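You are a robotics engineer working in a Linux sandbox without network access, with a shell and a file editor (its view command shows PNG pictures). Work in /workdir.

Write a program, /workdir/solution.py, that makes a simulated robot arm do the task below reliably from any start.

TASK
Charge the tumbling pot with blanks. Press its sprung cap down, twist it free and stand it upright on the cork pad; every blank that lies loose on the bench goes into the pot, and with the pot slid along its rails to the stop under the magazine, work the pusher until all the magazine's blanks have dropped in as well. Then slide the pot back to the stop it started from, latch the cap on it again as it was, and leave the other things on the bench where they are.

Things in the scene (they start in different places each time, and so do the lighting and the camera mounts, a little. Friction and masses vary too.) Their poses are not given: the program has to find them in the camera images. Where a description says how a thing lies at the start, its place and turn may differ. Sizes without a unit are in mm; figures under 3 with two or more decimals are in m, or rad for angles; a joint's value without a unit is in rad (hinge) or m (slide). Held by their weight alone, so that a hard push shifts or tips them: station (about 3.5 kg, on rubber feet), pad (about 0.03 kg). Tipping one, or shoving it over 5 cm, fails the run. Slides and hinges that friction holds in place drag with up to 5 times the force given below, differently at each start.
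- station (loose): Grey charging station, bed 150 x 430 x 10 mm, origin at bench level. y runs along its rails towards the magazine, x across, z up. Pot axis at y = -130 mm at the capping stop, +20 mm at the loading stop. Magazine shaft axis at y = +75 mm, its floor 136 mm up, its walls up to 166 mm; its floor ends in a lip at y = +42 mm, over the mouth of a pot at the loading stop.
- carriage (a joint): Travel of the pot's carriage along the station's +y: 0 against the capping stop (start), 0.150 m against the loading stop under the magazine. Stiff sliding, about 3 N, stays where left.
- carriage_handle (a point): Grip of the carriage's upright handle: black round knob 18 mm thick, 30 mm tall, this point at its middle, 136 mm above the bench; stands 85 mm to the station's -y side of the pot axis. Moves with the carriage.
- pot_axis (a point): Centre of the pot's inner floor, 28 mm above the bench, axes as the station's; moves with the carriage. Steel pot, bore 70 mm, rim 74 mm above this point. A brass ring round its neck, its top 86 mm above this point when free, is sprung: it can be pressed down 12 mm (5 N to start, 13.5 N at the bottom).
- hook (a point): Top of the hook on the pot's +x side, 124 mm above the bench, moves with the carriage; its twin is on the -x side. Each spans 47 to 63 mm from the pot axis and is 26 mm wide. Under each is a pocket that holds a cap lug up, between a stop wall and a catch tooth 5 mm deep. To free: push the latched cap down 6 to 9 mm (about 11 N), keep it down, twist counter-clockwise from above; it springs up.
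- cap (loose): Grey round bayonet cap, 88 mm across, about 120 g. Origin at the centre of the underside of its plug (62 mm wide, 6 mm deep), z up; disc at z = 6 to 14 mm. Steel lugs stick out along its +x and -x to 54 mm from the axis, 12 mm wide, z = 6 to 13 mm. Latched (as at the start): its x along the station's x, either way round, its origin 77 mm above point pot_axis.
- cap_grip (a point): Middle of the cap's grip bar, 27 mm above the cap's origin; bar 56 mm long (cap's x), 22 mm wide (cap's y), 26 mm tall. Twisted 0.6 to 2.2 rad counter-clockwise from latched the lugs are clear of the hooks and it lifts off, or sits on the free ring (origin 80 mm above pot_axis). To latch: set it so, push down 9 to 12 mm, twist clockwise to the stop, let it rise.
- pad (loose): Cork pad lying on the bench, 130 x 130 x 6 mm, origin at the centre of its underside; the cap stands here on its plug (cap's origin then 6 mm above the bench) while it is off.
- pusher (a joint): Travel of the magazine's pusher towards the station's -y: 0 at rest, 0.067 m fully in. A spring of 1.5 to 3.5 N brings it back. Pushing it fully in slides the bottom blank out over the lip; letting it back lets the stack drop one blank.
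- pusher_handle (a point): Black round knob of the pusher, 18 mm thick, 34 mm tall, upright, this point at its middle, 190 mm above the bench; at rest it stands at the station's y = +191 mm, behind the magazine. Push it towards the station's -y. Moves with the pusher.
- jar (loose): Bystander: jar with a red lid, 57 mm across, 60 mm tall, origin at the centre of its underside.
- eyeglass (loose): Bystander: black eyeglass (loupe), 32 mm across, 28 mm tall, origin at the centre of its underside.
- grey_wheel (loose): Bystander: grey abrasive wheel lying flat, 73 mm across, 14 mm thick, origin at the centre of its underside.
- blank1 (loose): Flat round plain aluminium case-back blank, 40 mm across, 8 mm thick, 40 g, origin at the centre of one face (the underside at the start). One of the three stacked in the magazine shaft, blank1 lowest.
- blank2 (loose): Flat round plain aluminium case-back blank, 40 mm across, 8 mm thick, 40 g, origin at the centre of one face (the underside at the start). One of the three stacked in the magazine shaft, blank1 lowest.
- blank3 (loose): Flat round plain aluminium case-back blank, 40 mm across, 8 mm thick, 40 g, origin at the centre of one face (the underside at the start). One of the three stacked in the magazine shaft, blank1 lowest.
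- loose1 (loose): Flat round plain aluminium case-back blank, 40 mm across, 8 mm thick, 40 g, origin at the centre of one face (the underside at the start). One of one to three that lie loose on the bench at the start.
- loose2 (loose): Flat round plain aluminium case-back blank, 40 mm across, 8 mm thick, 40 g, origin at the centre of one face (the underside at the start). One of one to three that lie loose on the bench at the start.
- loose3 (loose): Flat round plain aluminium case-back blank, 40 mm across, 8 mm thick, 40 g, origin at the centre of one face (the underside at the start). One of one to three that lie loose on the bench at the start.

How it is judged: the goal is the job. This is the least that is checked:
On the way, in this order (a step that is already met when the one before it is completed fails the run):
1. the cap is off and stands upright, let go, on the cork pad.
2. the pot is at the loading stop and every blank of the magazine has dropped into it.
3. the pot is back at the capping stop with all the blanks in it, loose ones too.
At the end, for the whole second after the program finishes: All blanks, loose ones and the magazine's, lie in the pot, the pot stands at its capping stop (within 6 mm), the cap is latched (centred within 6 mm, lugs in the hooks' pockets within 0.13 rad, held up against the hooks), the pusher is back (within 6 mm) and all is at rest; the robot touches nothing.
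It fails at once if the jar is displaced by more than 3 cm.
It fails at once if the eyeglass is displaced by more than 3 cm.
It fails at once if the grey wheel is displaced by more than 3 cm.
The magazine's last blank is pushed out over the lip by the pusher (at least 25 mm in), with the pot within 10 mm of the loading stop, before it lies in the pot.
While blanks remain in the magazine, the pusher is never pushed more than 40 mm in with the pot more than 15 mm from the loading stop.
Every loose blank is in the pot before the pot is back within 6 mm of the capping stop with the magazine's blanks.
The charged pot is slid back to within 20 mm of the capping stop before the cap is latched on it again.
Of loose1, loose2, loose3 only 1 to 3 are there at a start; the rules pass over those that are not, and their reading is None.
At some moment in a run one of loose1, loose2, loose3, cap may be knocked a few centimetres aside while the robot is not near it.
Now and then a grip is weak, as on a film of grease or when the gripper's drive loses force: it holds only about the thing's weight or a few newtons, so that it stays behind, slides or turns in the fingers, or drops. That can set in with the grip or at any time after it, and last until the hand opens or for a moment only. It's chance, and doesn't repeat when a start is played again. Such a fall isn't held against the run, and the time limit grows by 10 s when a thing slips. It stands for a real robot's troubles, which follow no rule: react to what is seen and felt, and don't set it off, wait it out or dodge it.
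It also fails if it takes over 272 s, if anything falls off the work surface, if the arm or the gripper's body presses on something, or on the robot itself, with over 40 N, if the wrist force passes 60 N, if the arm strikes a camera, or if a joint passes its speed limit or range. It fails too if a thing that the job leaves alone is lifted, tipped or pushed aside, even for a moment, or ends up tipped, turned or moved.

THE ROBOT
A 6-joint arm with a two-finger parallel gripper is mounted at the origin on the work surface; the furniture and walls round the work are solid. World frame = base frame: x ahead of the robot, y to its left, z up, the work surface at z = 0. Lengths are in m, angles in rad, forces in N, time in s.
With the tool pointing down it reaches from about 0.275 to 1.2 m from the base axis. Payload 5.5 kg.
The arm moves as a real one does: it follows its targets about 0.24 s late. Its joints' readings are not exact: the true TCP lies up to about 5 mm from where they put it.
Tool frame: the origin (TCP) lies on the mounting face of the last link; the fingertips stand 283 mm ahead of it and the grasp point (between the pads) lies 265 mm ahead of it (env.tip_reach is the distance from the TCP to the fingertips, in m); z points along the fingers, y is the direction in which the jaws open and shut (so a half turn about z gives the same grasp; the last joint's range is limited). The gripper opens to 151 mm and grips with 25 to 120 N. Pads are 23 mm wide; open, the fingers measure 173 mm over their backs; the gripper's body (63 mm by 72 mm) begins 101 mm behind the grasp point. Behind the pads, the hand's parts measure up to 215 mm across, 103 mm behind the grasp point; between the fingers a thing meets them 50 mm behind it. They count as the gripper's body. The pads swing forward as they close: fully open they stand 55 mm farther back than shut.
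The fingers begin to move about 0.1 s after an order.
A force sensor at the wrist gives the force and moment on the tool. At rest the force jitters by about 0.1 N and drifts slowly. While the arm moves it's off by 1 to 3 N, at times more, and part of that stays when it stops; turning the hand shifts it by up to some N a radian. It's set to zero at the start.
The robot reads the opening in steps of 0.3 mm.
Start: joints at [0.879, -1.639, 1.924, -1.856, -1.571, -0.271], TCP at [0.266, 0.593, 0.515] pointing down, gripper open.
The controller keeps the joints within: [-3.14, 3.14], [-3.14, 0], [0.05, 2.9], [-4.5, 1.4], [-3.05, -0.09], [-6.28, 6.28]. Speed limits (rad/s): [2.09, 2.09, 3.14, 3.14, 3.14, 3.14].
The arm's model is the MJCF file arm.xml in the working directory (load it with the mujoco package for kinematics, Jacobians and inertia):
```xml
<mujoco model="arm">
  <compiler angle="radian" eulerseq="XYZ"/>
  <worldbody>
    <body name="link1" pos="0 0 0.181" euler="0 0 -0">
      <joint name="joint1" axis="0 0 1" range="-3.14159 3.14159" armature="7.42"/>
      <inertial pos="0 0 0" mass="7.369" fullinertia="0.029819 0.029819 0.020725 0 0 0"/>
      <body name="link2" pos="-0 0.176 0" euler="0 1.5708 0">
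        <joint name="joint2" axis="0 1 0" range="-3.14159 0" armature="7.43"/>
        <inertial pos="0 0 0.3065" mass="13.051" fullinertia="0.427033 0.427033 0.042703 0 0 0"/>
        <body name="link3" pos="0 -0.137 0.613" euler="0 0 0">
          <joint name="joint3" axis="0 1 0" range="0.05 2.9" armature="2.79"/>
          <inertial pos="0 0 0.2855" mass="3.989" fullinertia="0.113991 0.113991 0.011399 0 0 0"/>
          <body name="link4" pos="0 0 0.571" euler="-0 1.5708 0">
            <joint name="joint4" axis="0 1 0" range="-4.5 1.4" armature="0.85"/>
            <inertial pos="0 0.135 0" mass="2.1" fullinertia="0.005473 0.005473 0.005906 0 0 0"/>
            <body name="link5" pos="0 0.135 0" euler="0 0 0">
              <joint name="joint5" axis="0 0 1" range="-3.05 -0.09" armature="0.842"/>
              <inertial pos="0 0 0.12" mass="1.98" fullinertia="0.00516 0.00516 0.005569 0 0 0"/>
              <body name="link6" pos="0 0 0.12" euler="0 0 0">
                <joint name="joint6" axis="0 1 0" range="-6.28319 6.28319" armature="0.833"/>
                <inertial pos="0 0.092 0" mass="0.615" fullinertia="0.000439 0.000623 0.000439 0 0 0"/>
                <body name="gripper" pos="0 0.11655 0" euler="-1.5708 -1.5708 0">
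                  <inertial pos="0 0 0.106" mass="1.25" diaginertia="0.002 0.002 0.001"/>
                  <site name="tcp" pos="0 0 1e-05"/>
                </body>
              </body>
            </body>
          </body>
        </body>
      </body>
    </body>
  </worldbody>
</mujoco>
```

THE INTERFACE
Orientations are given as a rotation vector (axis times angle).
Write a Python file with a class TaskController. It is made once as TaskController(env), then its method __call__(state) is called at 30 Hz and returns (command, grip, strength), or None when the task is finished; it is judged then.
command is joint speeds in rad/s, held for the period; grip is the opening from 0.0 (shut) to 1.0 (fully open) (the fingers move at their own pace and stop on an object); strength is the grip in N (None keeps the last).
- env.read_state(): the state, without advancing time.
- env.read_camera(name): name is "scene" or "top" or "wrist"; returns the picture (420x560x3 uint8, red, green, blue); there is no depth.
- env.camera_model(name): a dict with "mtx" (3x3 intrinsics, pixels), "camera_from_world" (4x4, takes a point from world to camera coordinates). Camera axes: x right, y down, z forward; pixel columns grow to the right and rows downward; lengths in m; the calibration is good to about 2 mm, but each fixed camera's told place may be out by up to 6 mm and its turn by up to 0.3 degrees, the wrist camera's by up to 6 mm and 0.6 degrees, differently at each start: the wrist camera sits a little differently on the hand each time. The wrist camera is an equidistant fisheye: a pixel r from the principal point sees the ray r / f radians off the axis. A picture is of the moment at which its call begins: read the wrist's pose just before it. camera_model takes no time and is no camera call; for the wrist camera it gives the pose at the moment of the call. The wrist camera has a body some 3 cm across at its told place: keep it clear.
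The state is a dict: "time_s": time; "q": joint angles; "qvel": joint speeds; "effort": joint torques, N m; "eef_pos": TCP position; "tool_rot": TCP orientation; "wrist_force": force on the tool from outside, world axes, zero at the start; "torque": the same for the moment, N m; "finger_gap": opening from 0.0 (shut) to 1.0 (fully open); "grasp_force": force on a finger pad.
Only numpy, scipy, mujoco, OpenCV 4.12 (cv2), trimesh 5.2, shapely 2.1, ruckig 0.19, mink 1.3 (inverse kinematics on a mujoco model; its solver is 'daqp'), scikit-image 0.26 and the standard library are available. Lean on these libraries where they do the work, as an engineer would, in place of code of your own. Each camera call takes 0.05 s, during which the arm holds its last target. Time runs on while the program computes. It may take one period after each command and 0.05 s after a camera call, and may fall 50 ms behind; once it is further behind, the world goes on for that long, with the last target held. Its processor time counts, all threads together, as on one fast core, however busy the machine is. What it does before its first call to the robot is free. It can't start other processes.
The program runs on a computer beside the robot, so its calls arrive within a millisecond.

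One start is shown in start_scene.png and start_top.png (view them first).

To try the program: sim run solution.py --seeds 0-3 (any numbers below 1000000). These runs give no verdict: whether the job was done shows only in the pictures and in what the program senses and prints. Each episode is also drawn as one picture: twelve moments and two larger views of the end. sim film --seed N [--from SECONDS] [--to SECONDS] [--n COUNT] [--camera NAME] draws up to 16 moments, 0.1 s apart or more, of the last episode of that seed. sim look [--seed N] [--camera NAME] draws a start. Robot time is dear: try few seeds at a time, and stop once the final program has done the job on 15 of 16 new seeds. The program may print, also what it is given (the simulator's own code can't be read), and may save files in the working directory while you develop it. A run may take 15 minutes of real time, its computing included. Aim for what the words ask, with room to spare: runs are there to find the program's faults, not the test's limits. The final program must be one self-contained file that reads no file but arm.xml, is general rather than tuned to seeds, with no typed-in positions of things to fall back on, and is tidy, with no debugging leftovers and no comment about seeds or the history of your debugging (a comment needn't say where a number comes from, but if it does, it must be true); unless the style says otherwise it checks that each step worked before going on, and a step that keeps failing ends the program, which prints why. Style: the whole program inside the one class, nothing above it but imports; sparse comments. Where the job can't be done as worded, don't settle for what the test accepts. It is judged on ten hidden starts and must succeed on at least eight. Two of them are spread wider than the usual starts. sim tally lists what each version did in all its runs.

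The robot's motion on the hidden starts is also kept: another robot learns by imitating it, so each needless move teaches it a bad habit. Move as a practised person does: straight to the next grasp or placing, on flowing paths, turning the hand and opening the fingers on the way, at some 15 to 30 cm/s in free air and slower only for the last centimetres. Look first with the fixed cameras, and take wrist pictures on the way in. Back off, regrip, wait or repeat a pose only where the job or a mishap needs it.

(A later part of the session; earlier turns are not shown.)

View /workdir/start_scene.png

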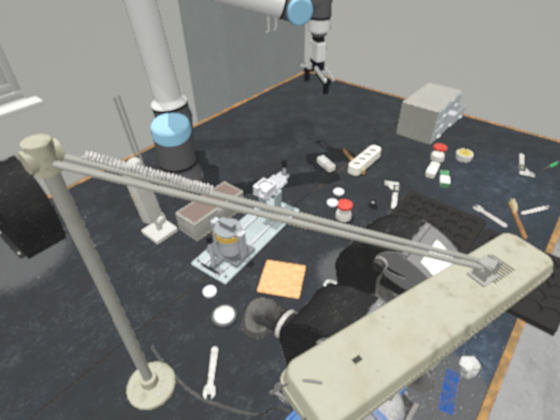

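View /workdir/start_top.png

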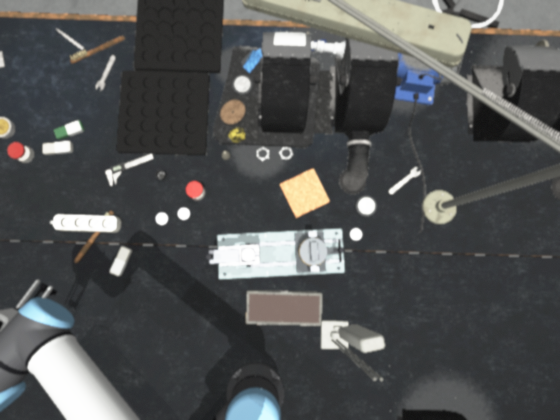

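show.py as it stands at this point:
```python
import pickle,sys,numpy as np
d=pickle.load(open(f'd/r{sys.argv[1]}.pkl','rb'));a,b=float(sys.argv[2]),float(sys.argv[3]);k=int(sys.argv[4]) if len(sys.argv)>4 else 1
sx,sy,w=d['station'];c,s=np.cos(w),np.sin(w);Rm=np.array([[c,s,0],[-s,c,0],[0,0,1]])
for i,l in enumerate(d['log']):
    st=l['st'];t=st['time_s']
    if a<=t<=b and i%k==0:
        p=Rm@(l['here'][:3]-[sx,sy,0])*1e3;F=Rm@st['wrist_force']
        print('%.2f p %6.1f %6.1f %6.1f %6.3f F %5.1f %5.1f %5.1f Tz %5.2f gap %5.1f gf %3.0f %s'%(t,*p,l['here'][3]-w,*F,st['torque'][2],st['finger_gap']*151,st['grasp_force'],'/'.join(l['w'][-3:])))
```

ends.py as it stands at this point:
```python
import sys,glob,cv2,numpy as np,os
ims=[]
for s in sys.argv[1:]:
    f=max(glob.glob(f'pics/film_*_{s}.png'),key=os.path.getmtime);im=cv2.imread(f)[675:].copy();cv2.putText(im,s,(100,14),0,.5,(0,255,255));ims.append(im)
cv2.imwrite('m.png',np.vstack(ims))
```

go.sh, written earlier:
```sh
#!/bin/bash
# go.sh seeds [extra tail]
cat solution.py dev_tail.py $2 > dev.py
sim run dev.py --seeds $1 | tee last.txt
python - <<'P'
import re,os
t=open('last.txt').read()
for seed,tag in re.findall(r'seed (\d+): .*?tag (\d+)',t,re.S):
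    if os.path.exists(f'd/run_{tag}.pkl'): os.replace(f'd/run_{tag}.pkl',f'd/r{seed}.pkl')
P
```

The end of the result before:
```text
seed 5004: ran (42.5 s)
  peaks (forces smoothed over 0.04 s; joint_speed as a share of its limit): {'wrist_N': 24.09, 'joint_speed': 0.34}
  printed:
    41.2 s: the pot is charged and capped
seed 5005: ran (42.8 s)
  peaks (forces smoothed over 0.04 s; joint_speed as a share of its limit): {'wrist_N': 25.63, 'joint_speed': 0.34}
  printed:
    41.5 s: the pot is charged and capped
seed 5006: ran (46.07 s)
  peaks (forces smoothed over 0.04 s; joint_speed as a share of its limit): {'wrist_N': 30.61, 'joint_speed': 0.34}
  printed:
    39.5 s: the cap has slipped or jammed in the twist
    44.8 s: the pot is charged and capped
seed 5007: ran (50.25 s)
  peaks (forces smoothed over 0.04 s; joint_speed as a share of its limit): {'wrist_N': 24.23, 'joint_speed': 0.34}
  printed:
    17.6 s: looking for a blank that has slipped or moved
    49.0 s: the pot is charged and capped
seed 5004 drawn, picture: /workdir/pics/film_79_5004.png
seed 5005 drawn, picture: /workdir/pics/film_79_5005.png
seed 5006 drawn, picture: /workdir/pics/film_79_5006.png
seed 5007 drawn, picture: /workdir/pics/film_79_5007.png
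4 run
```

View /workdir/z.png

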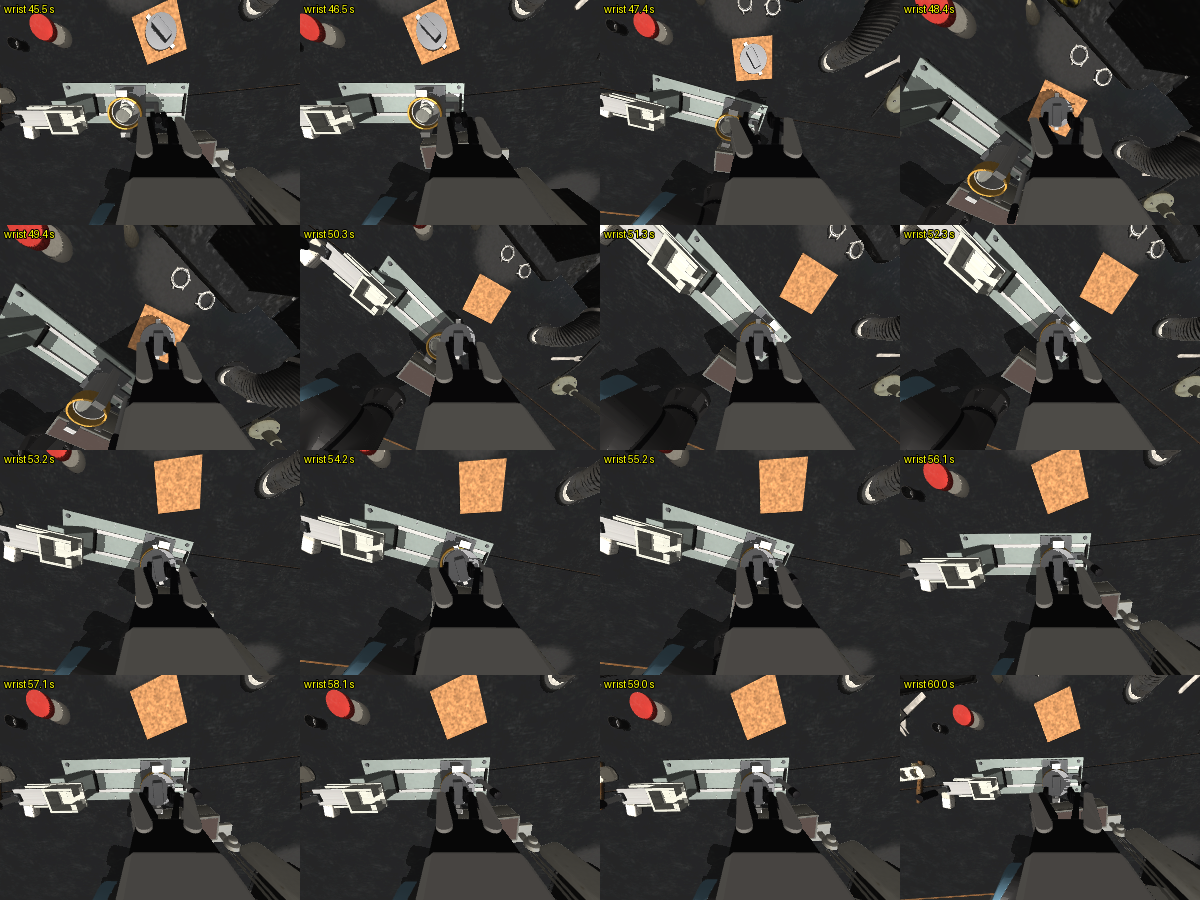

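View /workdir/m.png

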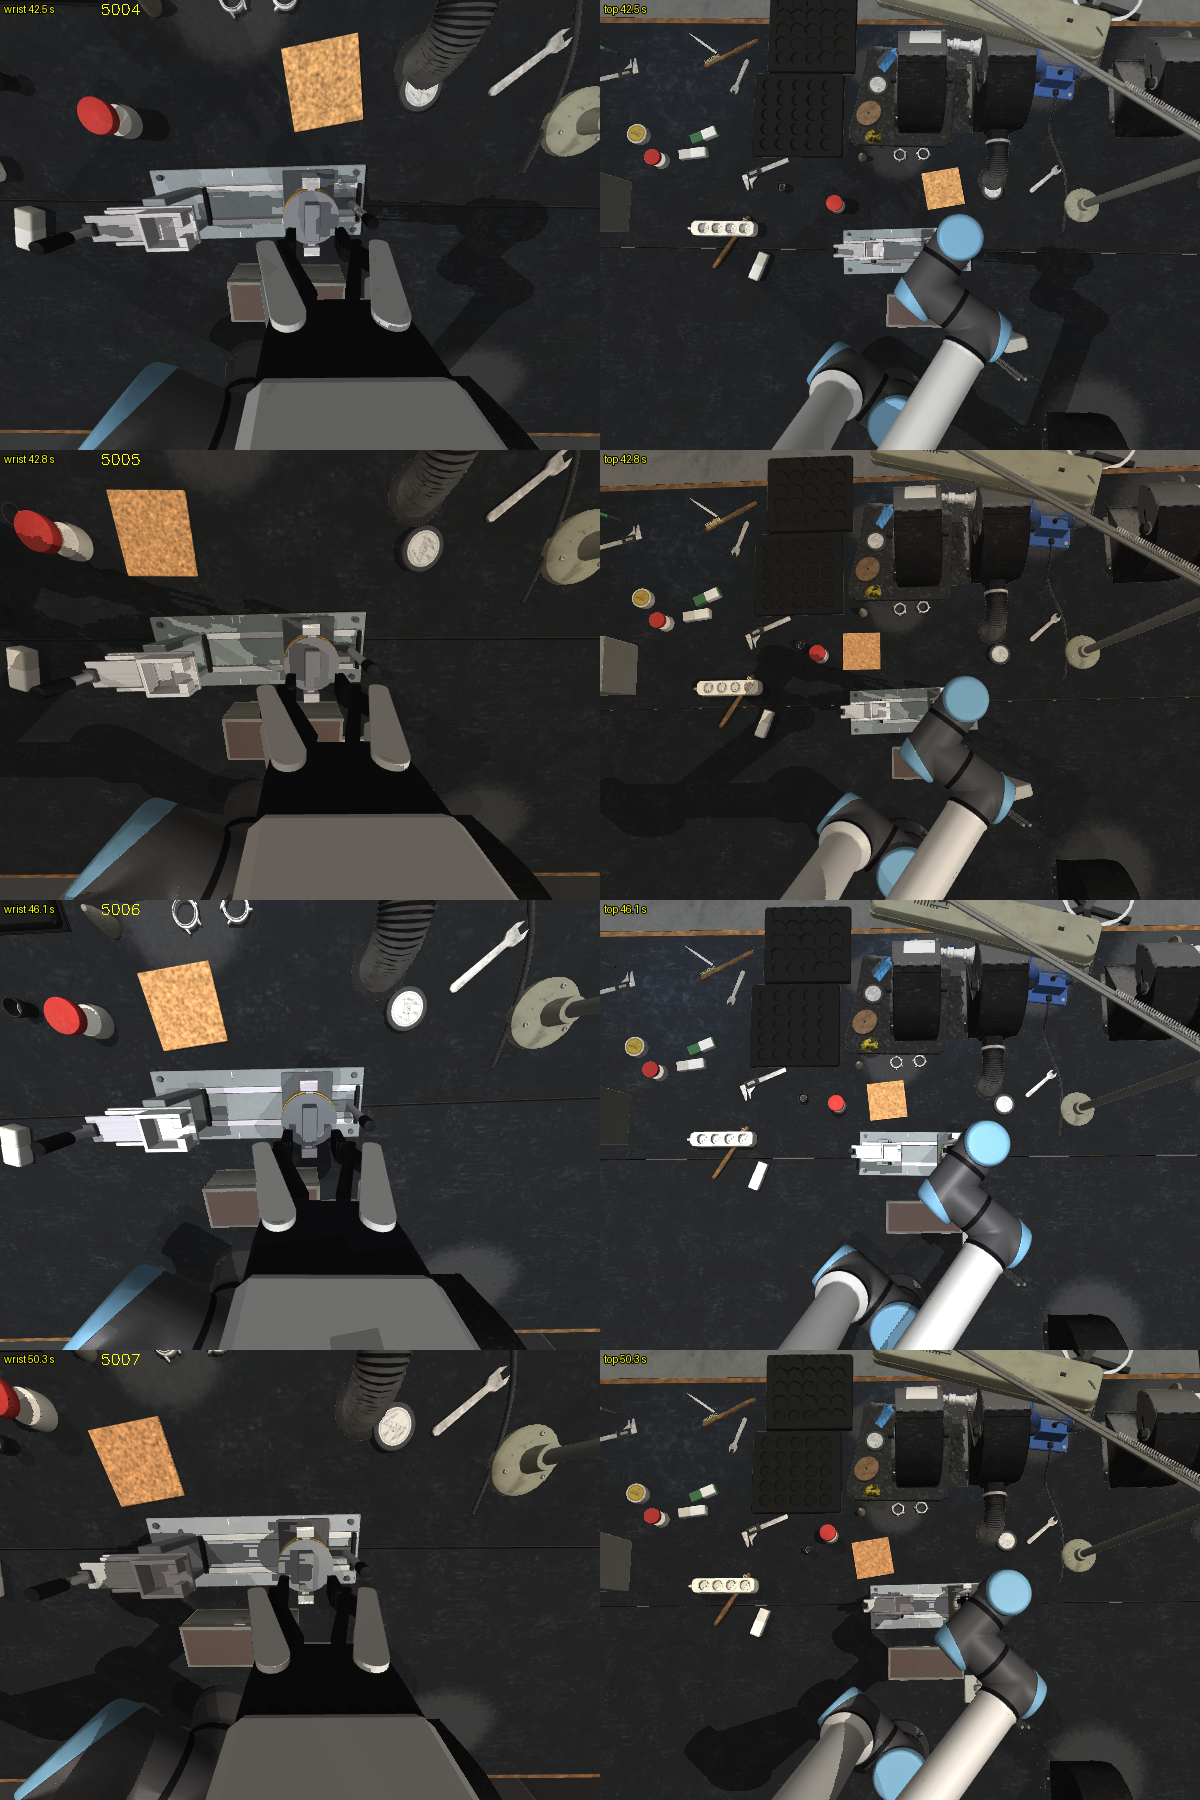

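```bash
cd /workdir && f=$(sim film --seed 5006 --from 35.4 --to 41.4 --n 16 --camera wrist | awk '{print $2}'); cp $f z.png; ./go.sh 5006; python show.py 5006 37.2 41.2 3
```

View /workdir/z.png

```text
seed 5006: ran (43.27 s)
  peaks (forces smoothed over 0.04 s; joint_speed as a share of its limit): {'wrist_N': 30.61, 'joint_speed': 0.34}
  printed:
    tag 418240
    3.4 blanks [[49.0, 410.0]] pad [183.  93.]
    18.7 track: moved [-0.  -0.1  0.3] carriage 150.5 hand 151.1
    27.2 shaft False
    32.7 track: moved [ 0.1 -0.1 -0.8] carriage -0.0 hand -1.2
    42.0 s: the pot is charged and capped
    weak [] late []
seed 5006 drawn, picture: /workdir/pics/film_80_5006.png
1 run
37.30 p   21.4 -105.7  161.3  0.800 F  -0.8  -0.6   0.2 Tz  0.02 gap  20.3 gf  41 recap/carry_cap/follow
37.40 p   10.6 -118.5  161.4  0.800 F  -0.1  -1.0  -1.4 Tz  0.00 gap  20.3 gf  41 recap/carry_cap/follow
37.50 p    3.2 -127.3  157.1  0.800 F  -1.3  -1.9  -0.1 Tz  0.01 gap  20.3 gf  41 recap/carry_cap/finish
37.60 p    0.1 -130.8  147.3  0.800 F  -0.5  -0.6  -1.7 Tz  0.00 gap  20.3 gf  41 recap/carry_cap/finish
37.70 p   -0.5 -131.0  137.0  0.800 F  -0.2   1.2  -1.6 Tz  0.01 gap  20.3 gf  41 recap/carry_cap/finish
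37.80 p   -0.5 -130.5  129.7  0.800 F   0.6   0.5  -2.3 Tz  0.01 gap  20.3 gf  41 recap/carry_cap/finish
37.90 p   -0.4 -130.2  125.4  0.800 F   0.1   0.5  -1.7 Tz  0.00 gap  20.3 gf  41 recap/carry_cap/finish
38.00 p   -0.1 -130.2  123.6  0.800 F  -1.3   0.0   3.5 Tz -0.00 gap  20.3 gf  41 twist_cap/twist_cap/finish
38.10 p    0.0 -130.2  123.1  0.800 F  -1.4   0.2   4.0 Tz  0.00 gap  20.3 gf  41 twist_cap/twist_cap/finish
38.20 p    0.1 -130.2  123.0  0.800 F  -1.4   0.3   4.1 Tz -0.00 gap  20.3 gf  41 twist_cap/twist_cap/finish
38.30 p    0.2 -130.2  122.4  0.800 F  -1.6   0.8   4.6 Tz -0.00 gap  20.3 gf  41 twist_cap/twist_cap/finish
38.40 p    0.2 -130.2  121.2  0.800 F  -1.9   0.4   5.6 Tz -0.01 gap  20.3 gf  42 twist_cap/twist_cap/finish
38.50 p    0.2 -130.2  119.7  0.800 F  -1.6   0.5   6.3 Tz -0.00 gap  20.3 gf  42 twist_cap/twist_cap/finish
38.60 p    0.3 -130.3  118.3  0.800 F  -1.6   1.0   7.0 Tz  0.00 gap  20.3 gf  42 twist_cap/twist_cap/finish
38.70 p    0.3 -130.3  116.9  0.800 F  -2.0   1.2   8.2 Tz  0.01 gap  20.3 gf  42 twist_cap/twist_cap/finish
38.80 p    0.3 -130.3  115.4  0.800 F  -1.9   1.4   9.0 Tz -0.00 gap  20.3 gf  42 twist_cap/twist_cap/finish
38.90 p    0.4 -130.3  114.0  0.800 F  -2.2   1.8  10.2 Tz -0.00 gap  20.3 gf  42 twist_cap/twist_cap/finish
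39.00 p    0.4 -130.3  113.0  0.800 F  -2.2   1.7  10.4 Tz -0.01 gap  20.3 gf  42 twist_cap/twist_cap/finish
39.10 p    0.4 -130.3  112.7  0.799 F  -2.3   1.5  10.8 Tz  0.03 gap  20.3 gf  42 twist_cap/twist_cap/finish
39.20 p    0.6 -130.4  112.8  0.787 F  -0.2   0.2  10.7 Tz  0.11 gap  20.3 gf  42 twist_cap/twist_cap/finish
39.30 p    0.7 -130.6  112.9  0.739 F  -0.1  -0.1  10.9 Tz  0.12 gap  20.3 gf  42 twist_cap/twist_cap/finish
39.40 p    0.8 -130.6  112.9  0.650 F   0.0  -0.2   9.8 Tz  0.12 gap  20.3 gf  42 twist_cap/twist_cap/finish
39.50 p    0.8 -130.6  112.9  0.546 F  -0.5   0.6  10.9 Tz  0.12 gap  20.3 gf  42 twist_cap/twist_cap/finish
39.60 p    0.8 -130.6  113.0  0.439 F  -0.9   0.3  11.7 Tz  0.11 gap  20.3 gf  42 twist_cap/twist_cap/finish
39.70 p    0.8 -130.6  113.0  0.331 F  -0.4   1.1  11.0 Tz  0.11 gap  20.3 gf  42 twist_cap/twist_cap/finish
39.80 p    0.8 -130.6  113.0  0.227 F   0.4   0.7  11.0 Tz  0.11 gap  20.3 gf  42 twist_cap/twist_cap/finish
39.90 p    0.8 -130.6  113.0  0.134 F  -0.6   0.9  10.2 Tz  0.10 gap  20.3 gf  42 twist_cap/twist_cap/finish
40.00 p    0.8 -130.6  113.0  0.063 F   0.6   1.0  11.1 Tz  0.10 gap  20.3 gf  42 twist_cap/twist_cap/finish
40.10 p    0.8 -130.6  113.0  0.018 F   0.1   0.3  10.5 Tz  0.11 gap  20.3 gf  42 twist_cap/twist_cap/finish
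40.20 p    0.8 -130.6  113.0 -0.007 F   0.1   0.5  10.7 Tz  0.11 gap  20.3 gf  42 twist_cap/twist_cap/finish
40.30 p    0.8 -130.6  113.0 -0.017 F  -0.3   0.3  10.9 Tz  0.11 gap  20.3 gf  42 let_cap_rise/let_cap_rise/finish
40.40 p    0.8 -130.6  113.1 -0.021 F   0.2   0.3  10.5 Tz  0.12 gap  20.3 gf  42 let_cap_rise/let_cap_rise/finish
40.50 p    0.7 -130.6  113.8 -0.021 F  -0.3   0.5   9.8 Tz  0.11 gap  20.3 gf  42 let_cap_rise/let_cap_rise/finish
40.60 p    0.7 -130.6  115.6 -0.020 F   0.4  -0.0   8.9 Tz  0.08 gap  20.3 gf  42 let_cap_rise/let_cap_rise/finish
40.70 p    0.7 -130.5  117.9 -0.020 F   0.6  -0.3   7.3 Tz  0.04 gap  20.3 gf  42 let_cap_rise/let_cap_rise/finish
40.80 p    0.7 -130.5  119.9 -0.020 F   1.2  -0.5   5.8 Tz  0.02 gap  20.3 gf  42 let_cap_rise/let_cap_rise/finish
40.90 p    0.6 -130.5  121.4 -0.020 F   0.8  -0.4   4.9 Tz  0.00 gap  20.3 gf  42 let_cap_rise/let_cap_rise/finish
41.00 p    0.0 -130.0  121.8 -0.020 F   2.9  -2.3 -10.5 Tz -0.01 gap  20.0 gf  41 let_cap_rise/let_cap_rise/release
41.10 p    0.2 -130.2  121.5 -0.020 F   0.1   0.3  -0.1 Tz -0.00 gap  29.1 gf   0 let_cap_rise/let_cap_rise/release
41.20 p    0.5 -130.4  121.7 -0.020 F  -0.1   0.5  -0.0 Tz -0.00 gap  44.9 gf   0 move/follow
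```

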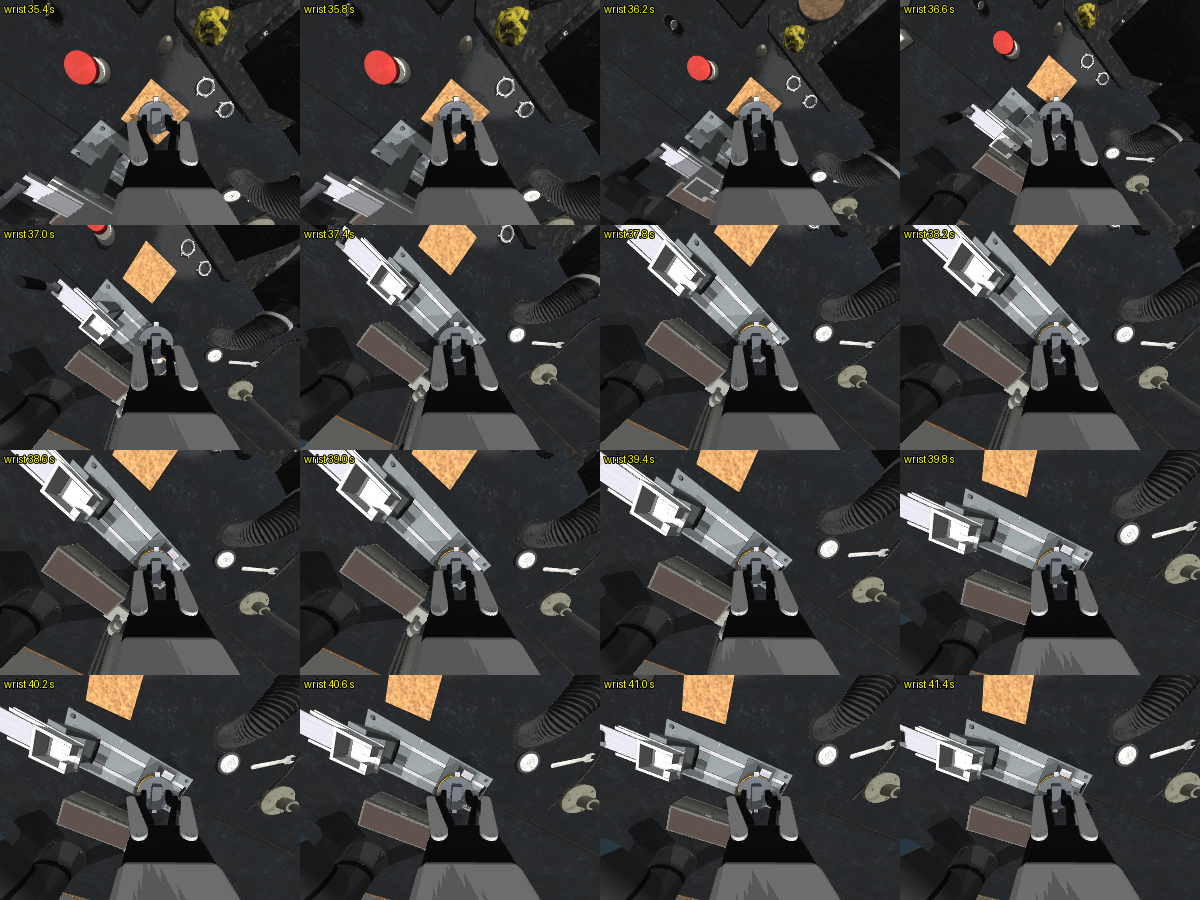

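```bash
cd /workdir && sim run solution.py --seeds 5008-5011 && python ends.py 5008 5009 5010 5011
```

View /workdir/m.png

```text
seed 5008: ran (42.13 s)
  peaks (forces smoothed over 0.04 s; joint_speed as a share of its limit): {'wrist_N': 27.89, 'joint_speed': 0.34}
  printed:
    40.8 s: the pot is charged and capped
seed 5009: ran (46.6 s)
  peaks (forces smoothed over 0.04 s; joint_speed as a share of its limit): {'wrist_N': 27.43, 'joint_speed': 0.34}
  printed:
    45.3 s: the pot is charged and capped
seed 5010: ran (42.57 s)
  peaks (forces smoothed over 0.04 s; joint_speed as a share of its limit): {'wrist_N': 24.73, 'joint_speed': 0.34}
  printed:
    41.3 s: the pot is charged and capped
seed 5011: ran (61.12 s)
  peaks (forces smoothed over 0.04 s; joint_speed as a share of its limit): {'wrist_N': 36.89, 'joint_speed': 0.34}
  printed:
    46.1 s: looking for the cap, which has slipped or moved
    51.7 s: the cap has slipped or jammed in the twist
    55.9 s: the cap's lugs are not in the pockets
    59.8 s: the pot is charged and capped
seed 5008 drawn, picture: /workdir/pics/film_84_5008.png
seed 5009 drawn, picture: /workdir/pics/film_84_5009.png
seed 5010 drawn, picture: /workdir/pics/film_84_5010.png
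seed 5011 drawn, picture: /workdir/pics/film_84_5011.png
4 run
```

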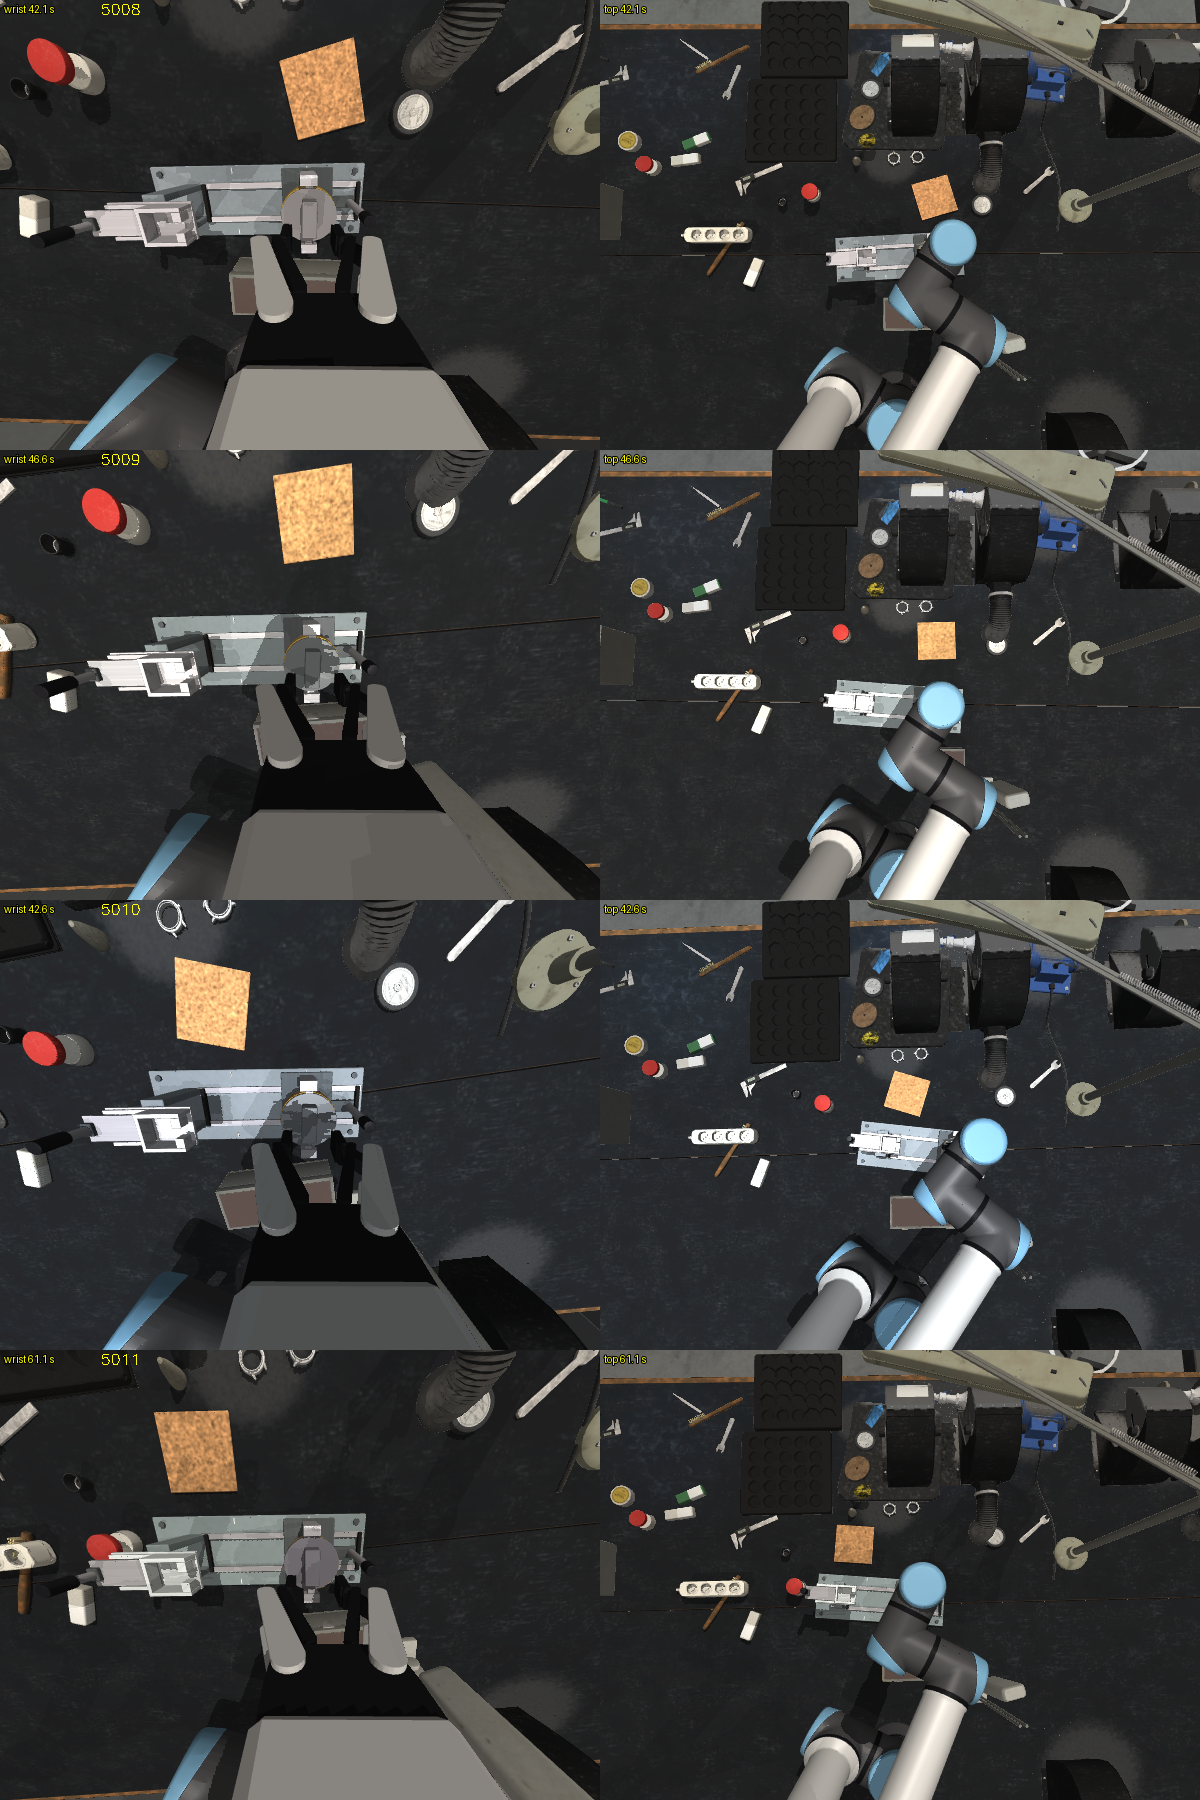

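```bash
cd /workdir && f=$(sim film --seed 5011 --from 44.5 --to 56.5 --n 16 --camera wrist | awk '{print $2}'); cp $f z.png; sim tally | tail -4; sim run solution.py --seeds 5012-5015 && python ends.py 5012 5013 5014 5015
```

View /workdir/z.png

View /workdir/m.png

```text
version 15, solution.py: 8 runs, on seeds 1007,2000-2006; peak wrist force 31 N, highest fall 74 mm, largest shift of a thing to be left alone 0 mm
version 16, dev.py: 3 runs, on seeds 2006,3119,3192; peak wrist force 29 N, highest fall 64 mm, largest shift of a thing to be left alone 0 mm
version 17, solution.py as it stands: 12 runs, on seeds 5000-5011; peak wrist force 37 N, highest fall 66 mm, largest shift of a thing to be left alone 0 mm
version 18, dev.py: 1 runs, on seeds 5006; peak wrist force 31 N, highest fall 62 mm, largest shift of a thing to be left alone 0 mm
seed 5012: ran (48.8 s)
  peaks (forces smoothed over 0.04 s; joint_speed as a share of its limit): {'wrist_N': 25.59, 'joint_speed': 0.34}
  printed:
    47.5 s: the pot is charged and capped
seed 5013: ran (43.3 s)
  peaks (forces smoothed over 0.04 s; joint_speed as a share of its limit): {'wrist_N': 26.47, 'joint_speed': 0.41}
  printed:
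    42.0 s: the pot is charged and capped
seed 5014: ran (54.65 s)
  peaks (forces smoothed over 0.04 s; joint_speed as a share of its limit): {'wrist_N': 32.89, 'joint_speed': 0.34}
  printed:
    11.5 s: looking for a blank that has slipped or moved
    53.4 s: the pot is charged and capped
seed 5015: ran (47.17 s)
  peaks (forces smoothed over 0.04 s; joint_speed as a share of its limit): {'wrist_N': 24.63, 'joint_speed': 0.34}
  printed:
    45.9 s: the pot is charged and capped
seed 5012 drawn, picture: /workdir/pics/film_88_5012.png
seed 5013 drawn, picture: /workdir/pics/film_88_5013.png
seed 5014 drawn, picture: /workdir/pics/film_88_5014.png
seed 5015 drawn, picture: /workdir/pics/film_88_5015.png
4 run
```

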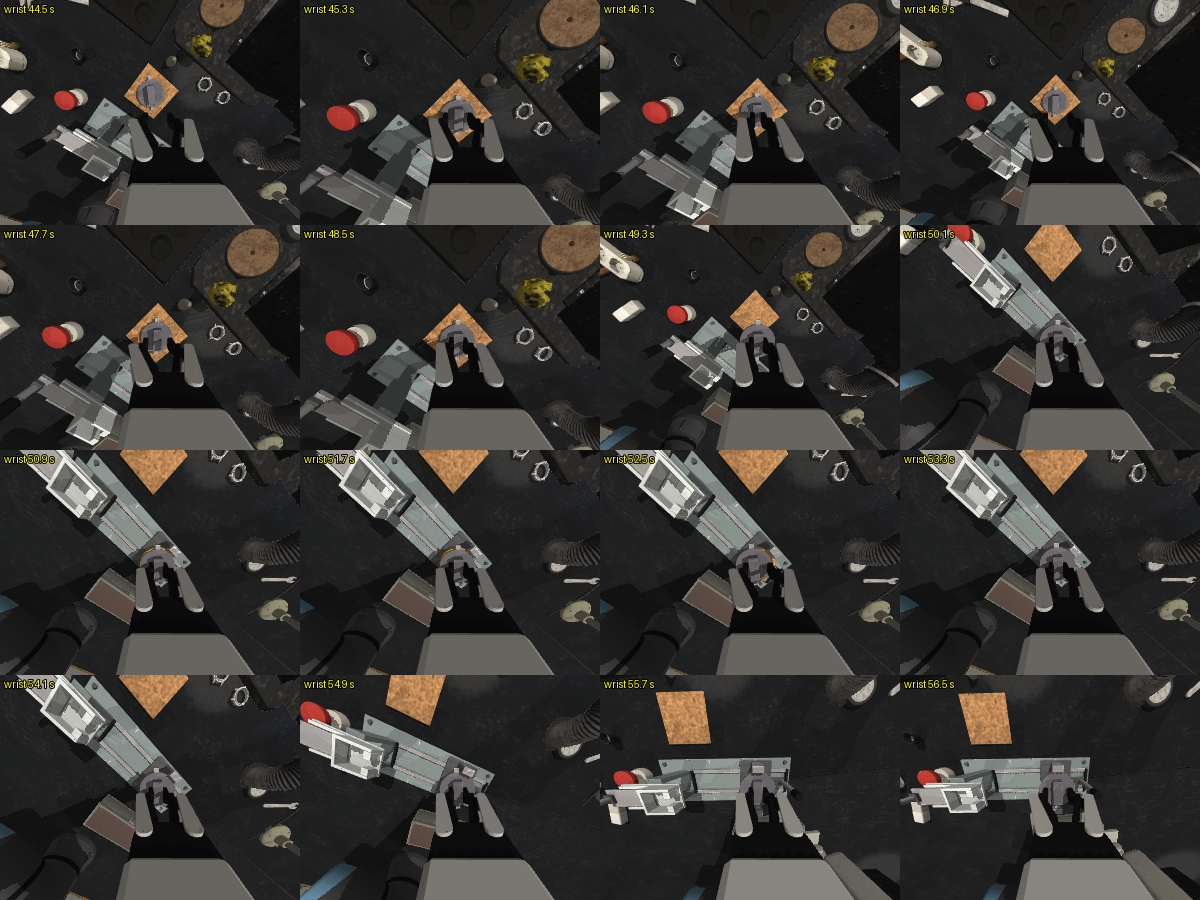

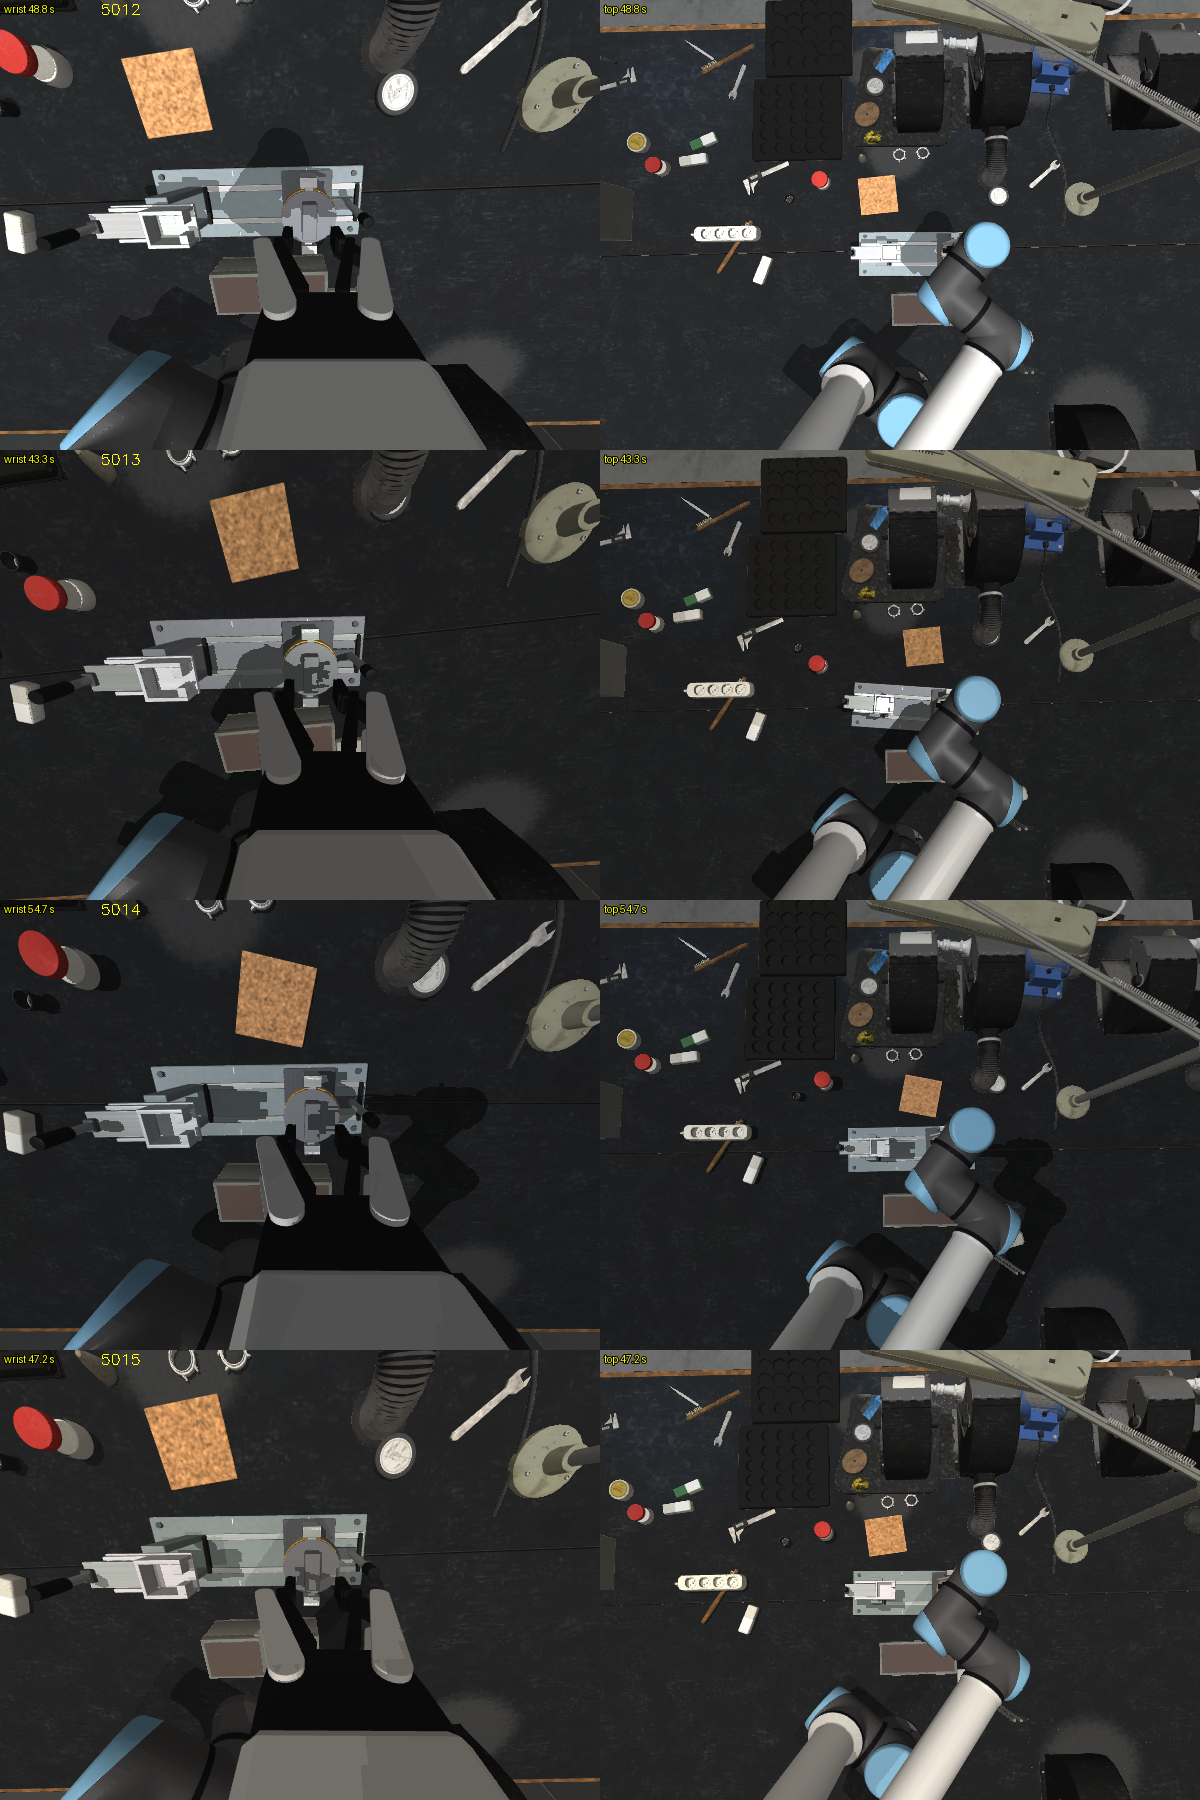

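```bash
cd /workdir && python - <<'P'
import subprocess,cv2,numpy as np
ims=[]
for s,t in((5002,20.8),(5007,17.6),(5014,11.5)):
    f=subprocess.check_output(f'sim film --seed {s} --from {t-.7} --to {t+5.6} --n 8 --camera wrist',shell=True,text=True).split()[1];ims.append(cv2.imread(f))
cv2.imwrite('z.png',np.vstack(ims))
P
sim tally | tail -10; md5sum solution.py; head -12 solution.py; grep -n -i -E "seed|debug|todo|open\(|pickle" solution.py; wc -l solution.py
```

View /workdir/z.png

```text
version 9, dev.py: 4 runs, on seeds 0-1,3-4; peak wrist force 62 N, highest fall 104 mm, largest shift of a thing to be left alone 0 mm
version 10, dev.py: 3 runs, on seeds 0,2,4; peak wrist force 63 N, highest fall 76 mm, largest shift of a thing to be left alone 0 mm
version 11, dev.py: 1 runs, on seeds 4; peak wrist force 28 N, highest fall 69 mm, largest shift of a thing to be left alone 0 mm
version 12, solution.py: 8 runs, on seeds 1000-1007; peak wrist force 70 N, highest fall 69 mm, largest shift of a thing to be left alone 0 mm
version 13, dev.py: 1 runs, on seeds 1001; peak wrist force 30 N, highest fall 65 mm, largest shift of a thing to be left alone 0 mm
version 14, dev.py: 1 runs, on seeds 1007; peak wrist force 2 N, highest fall 0 mm, largest shift of a thing to be left alone 0 mm
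version 15, solution.py: 8 runs, on seeds 1007,2000-2006; peak wrist force 31 N, highest fall 74 mm, largest shift of a thing to be left alone 0 mm
version 16, dev.py: 3 runs, on seeds 2006,3119,3192; peak wrist force 29 N, highest fall 64 mm, largest shift of a thing to be left alone 0 mm
version 17, solution.py as it stands: 16 runs, on seeds 5000-5015; peak wrist force 37 N, highest fall 73 mm, largest shift of a thing to be left alone 0 mm
version 18, dev.py: 1 runs, on seeds 5006; peak wrist force 31 N, highest fall 62 mm, largest shift of a thing to be left alone 0 mm
7da2dadec8a4b96a9358766a26730a21  solution.py
from collections import deque
from types import SimpleNamespace

import cv2
import mujoco
import numpy as np
from scipy.spatial.transform import Rotation


class TaskController:
    """Uncaps the pot, charges it with the loose and the magazine's blanks, and caps it again.

1133 solution.py
```

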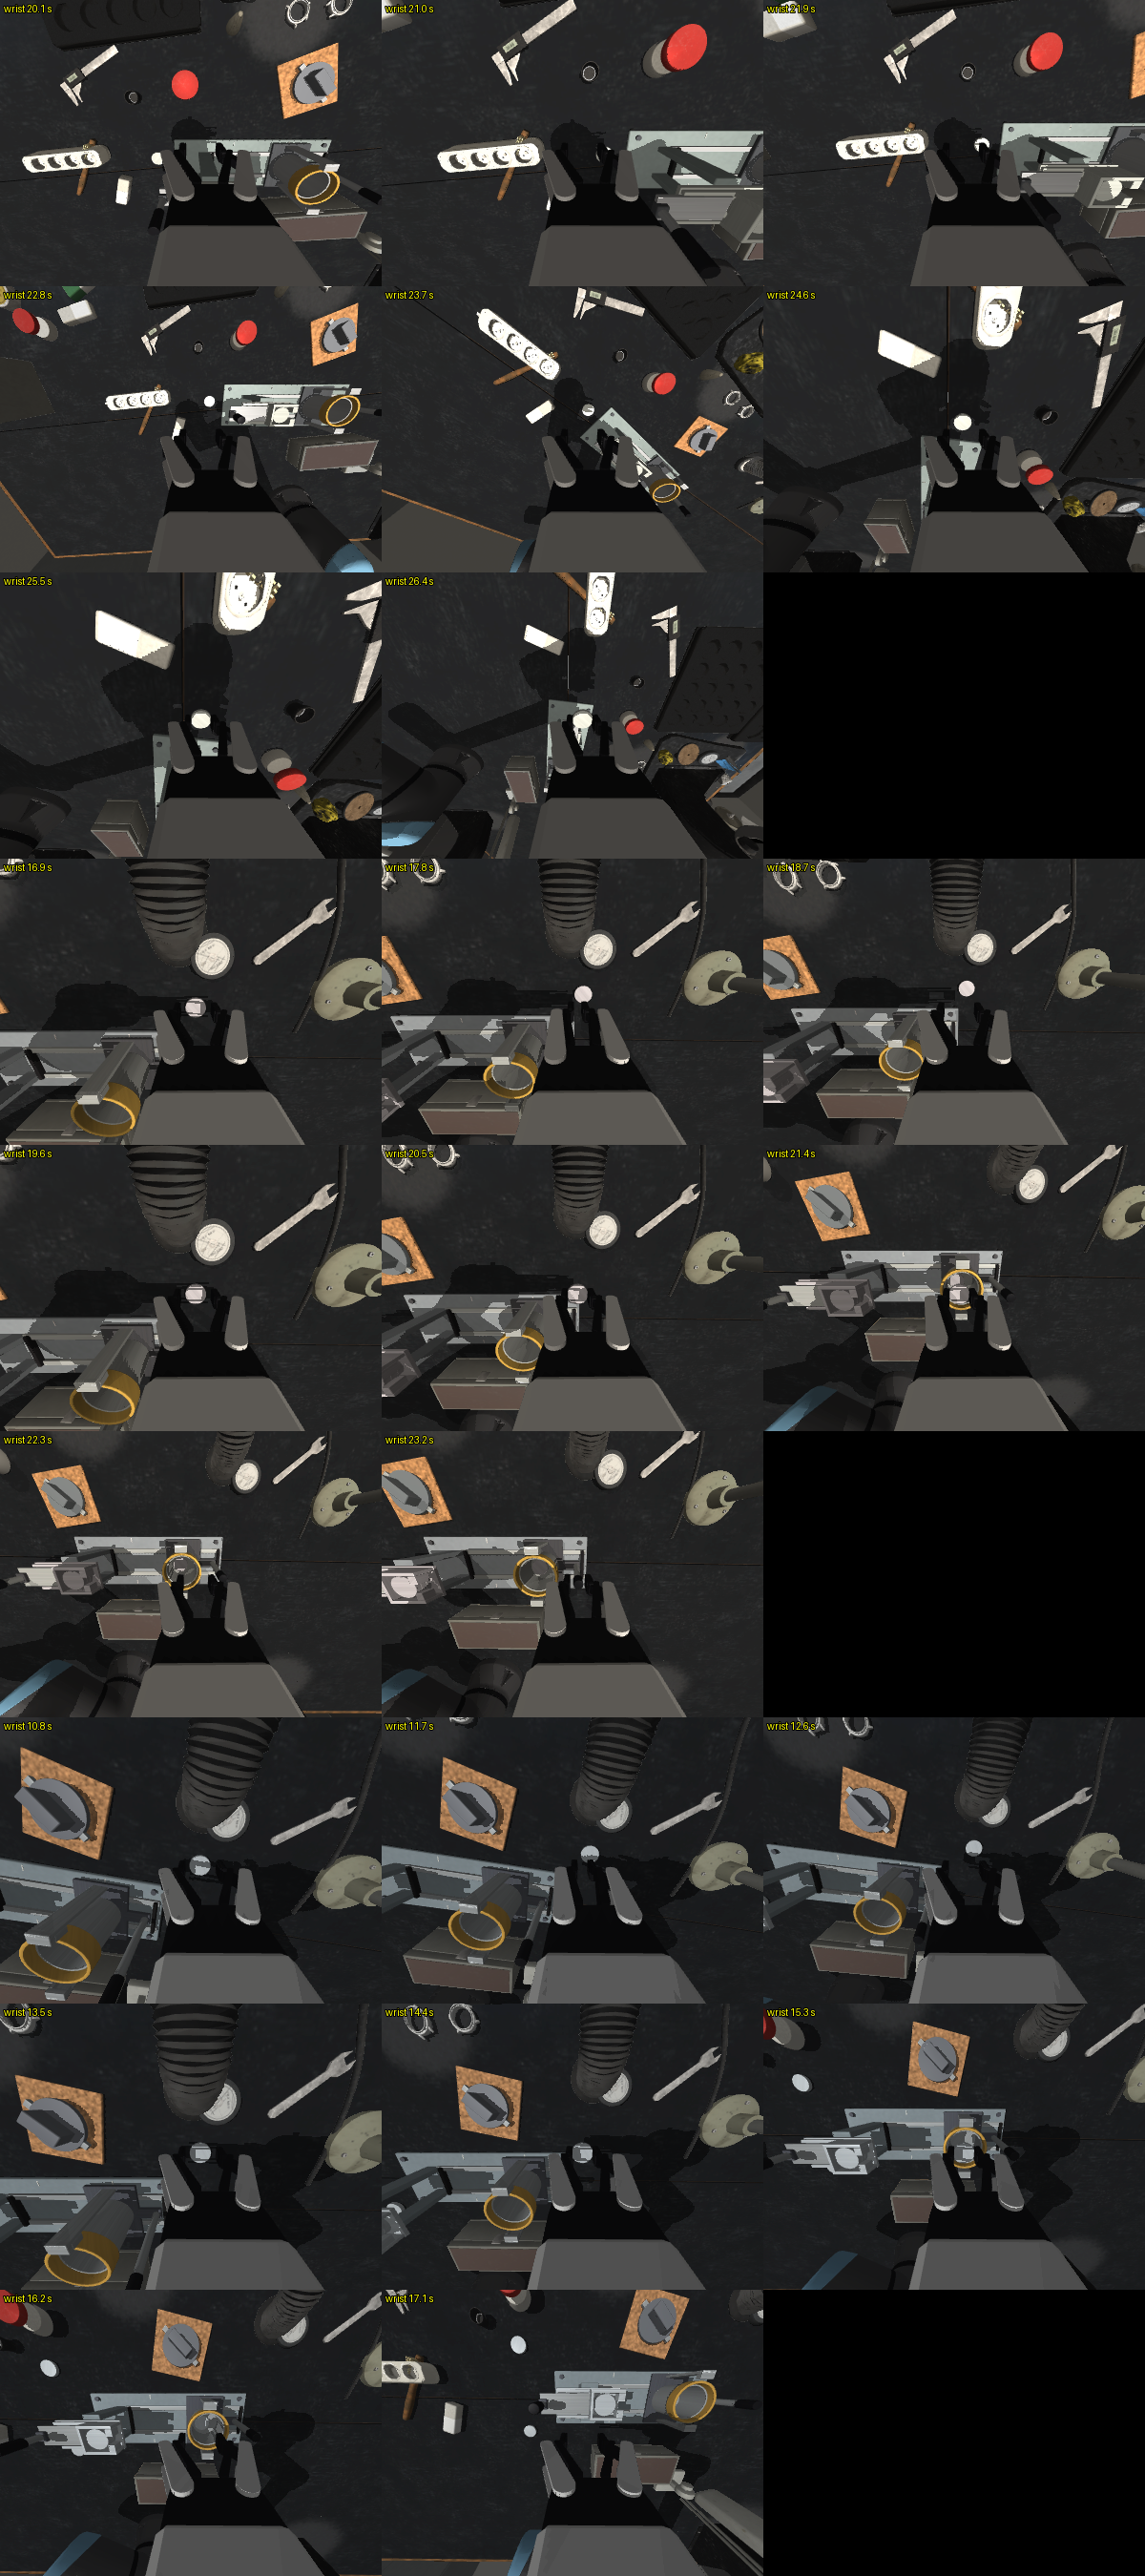

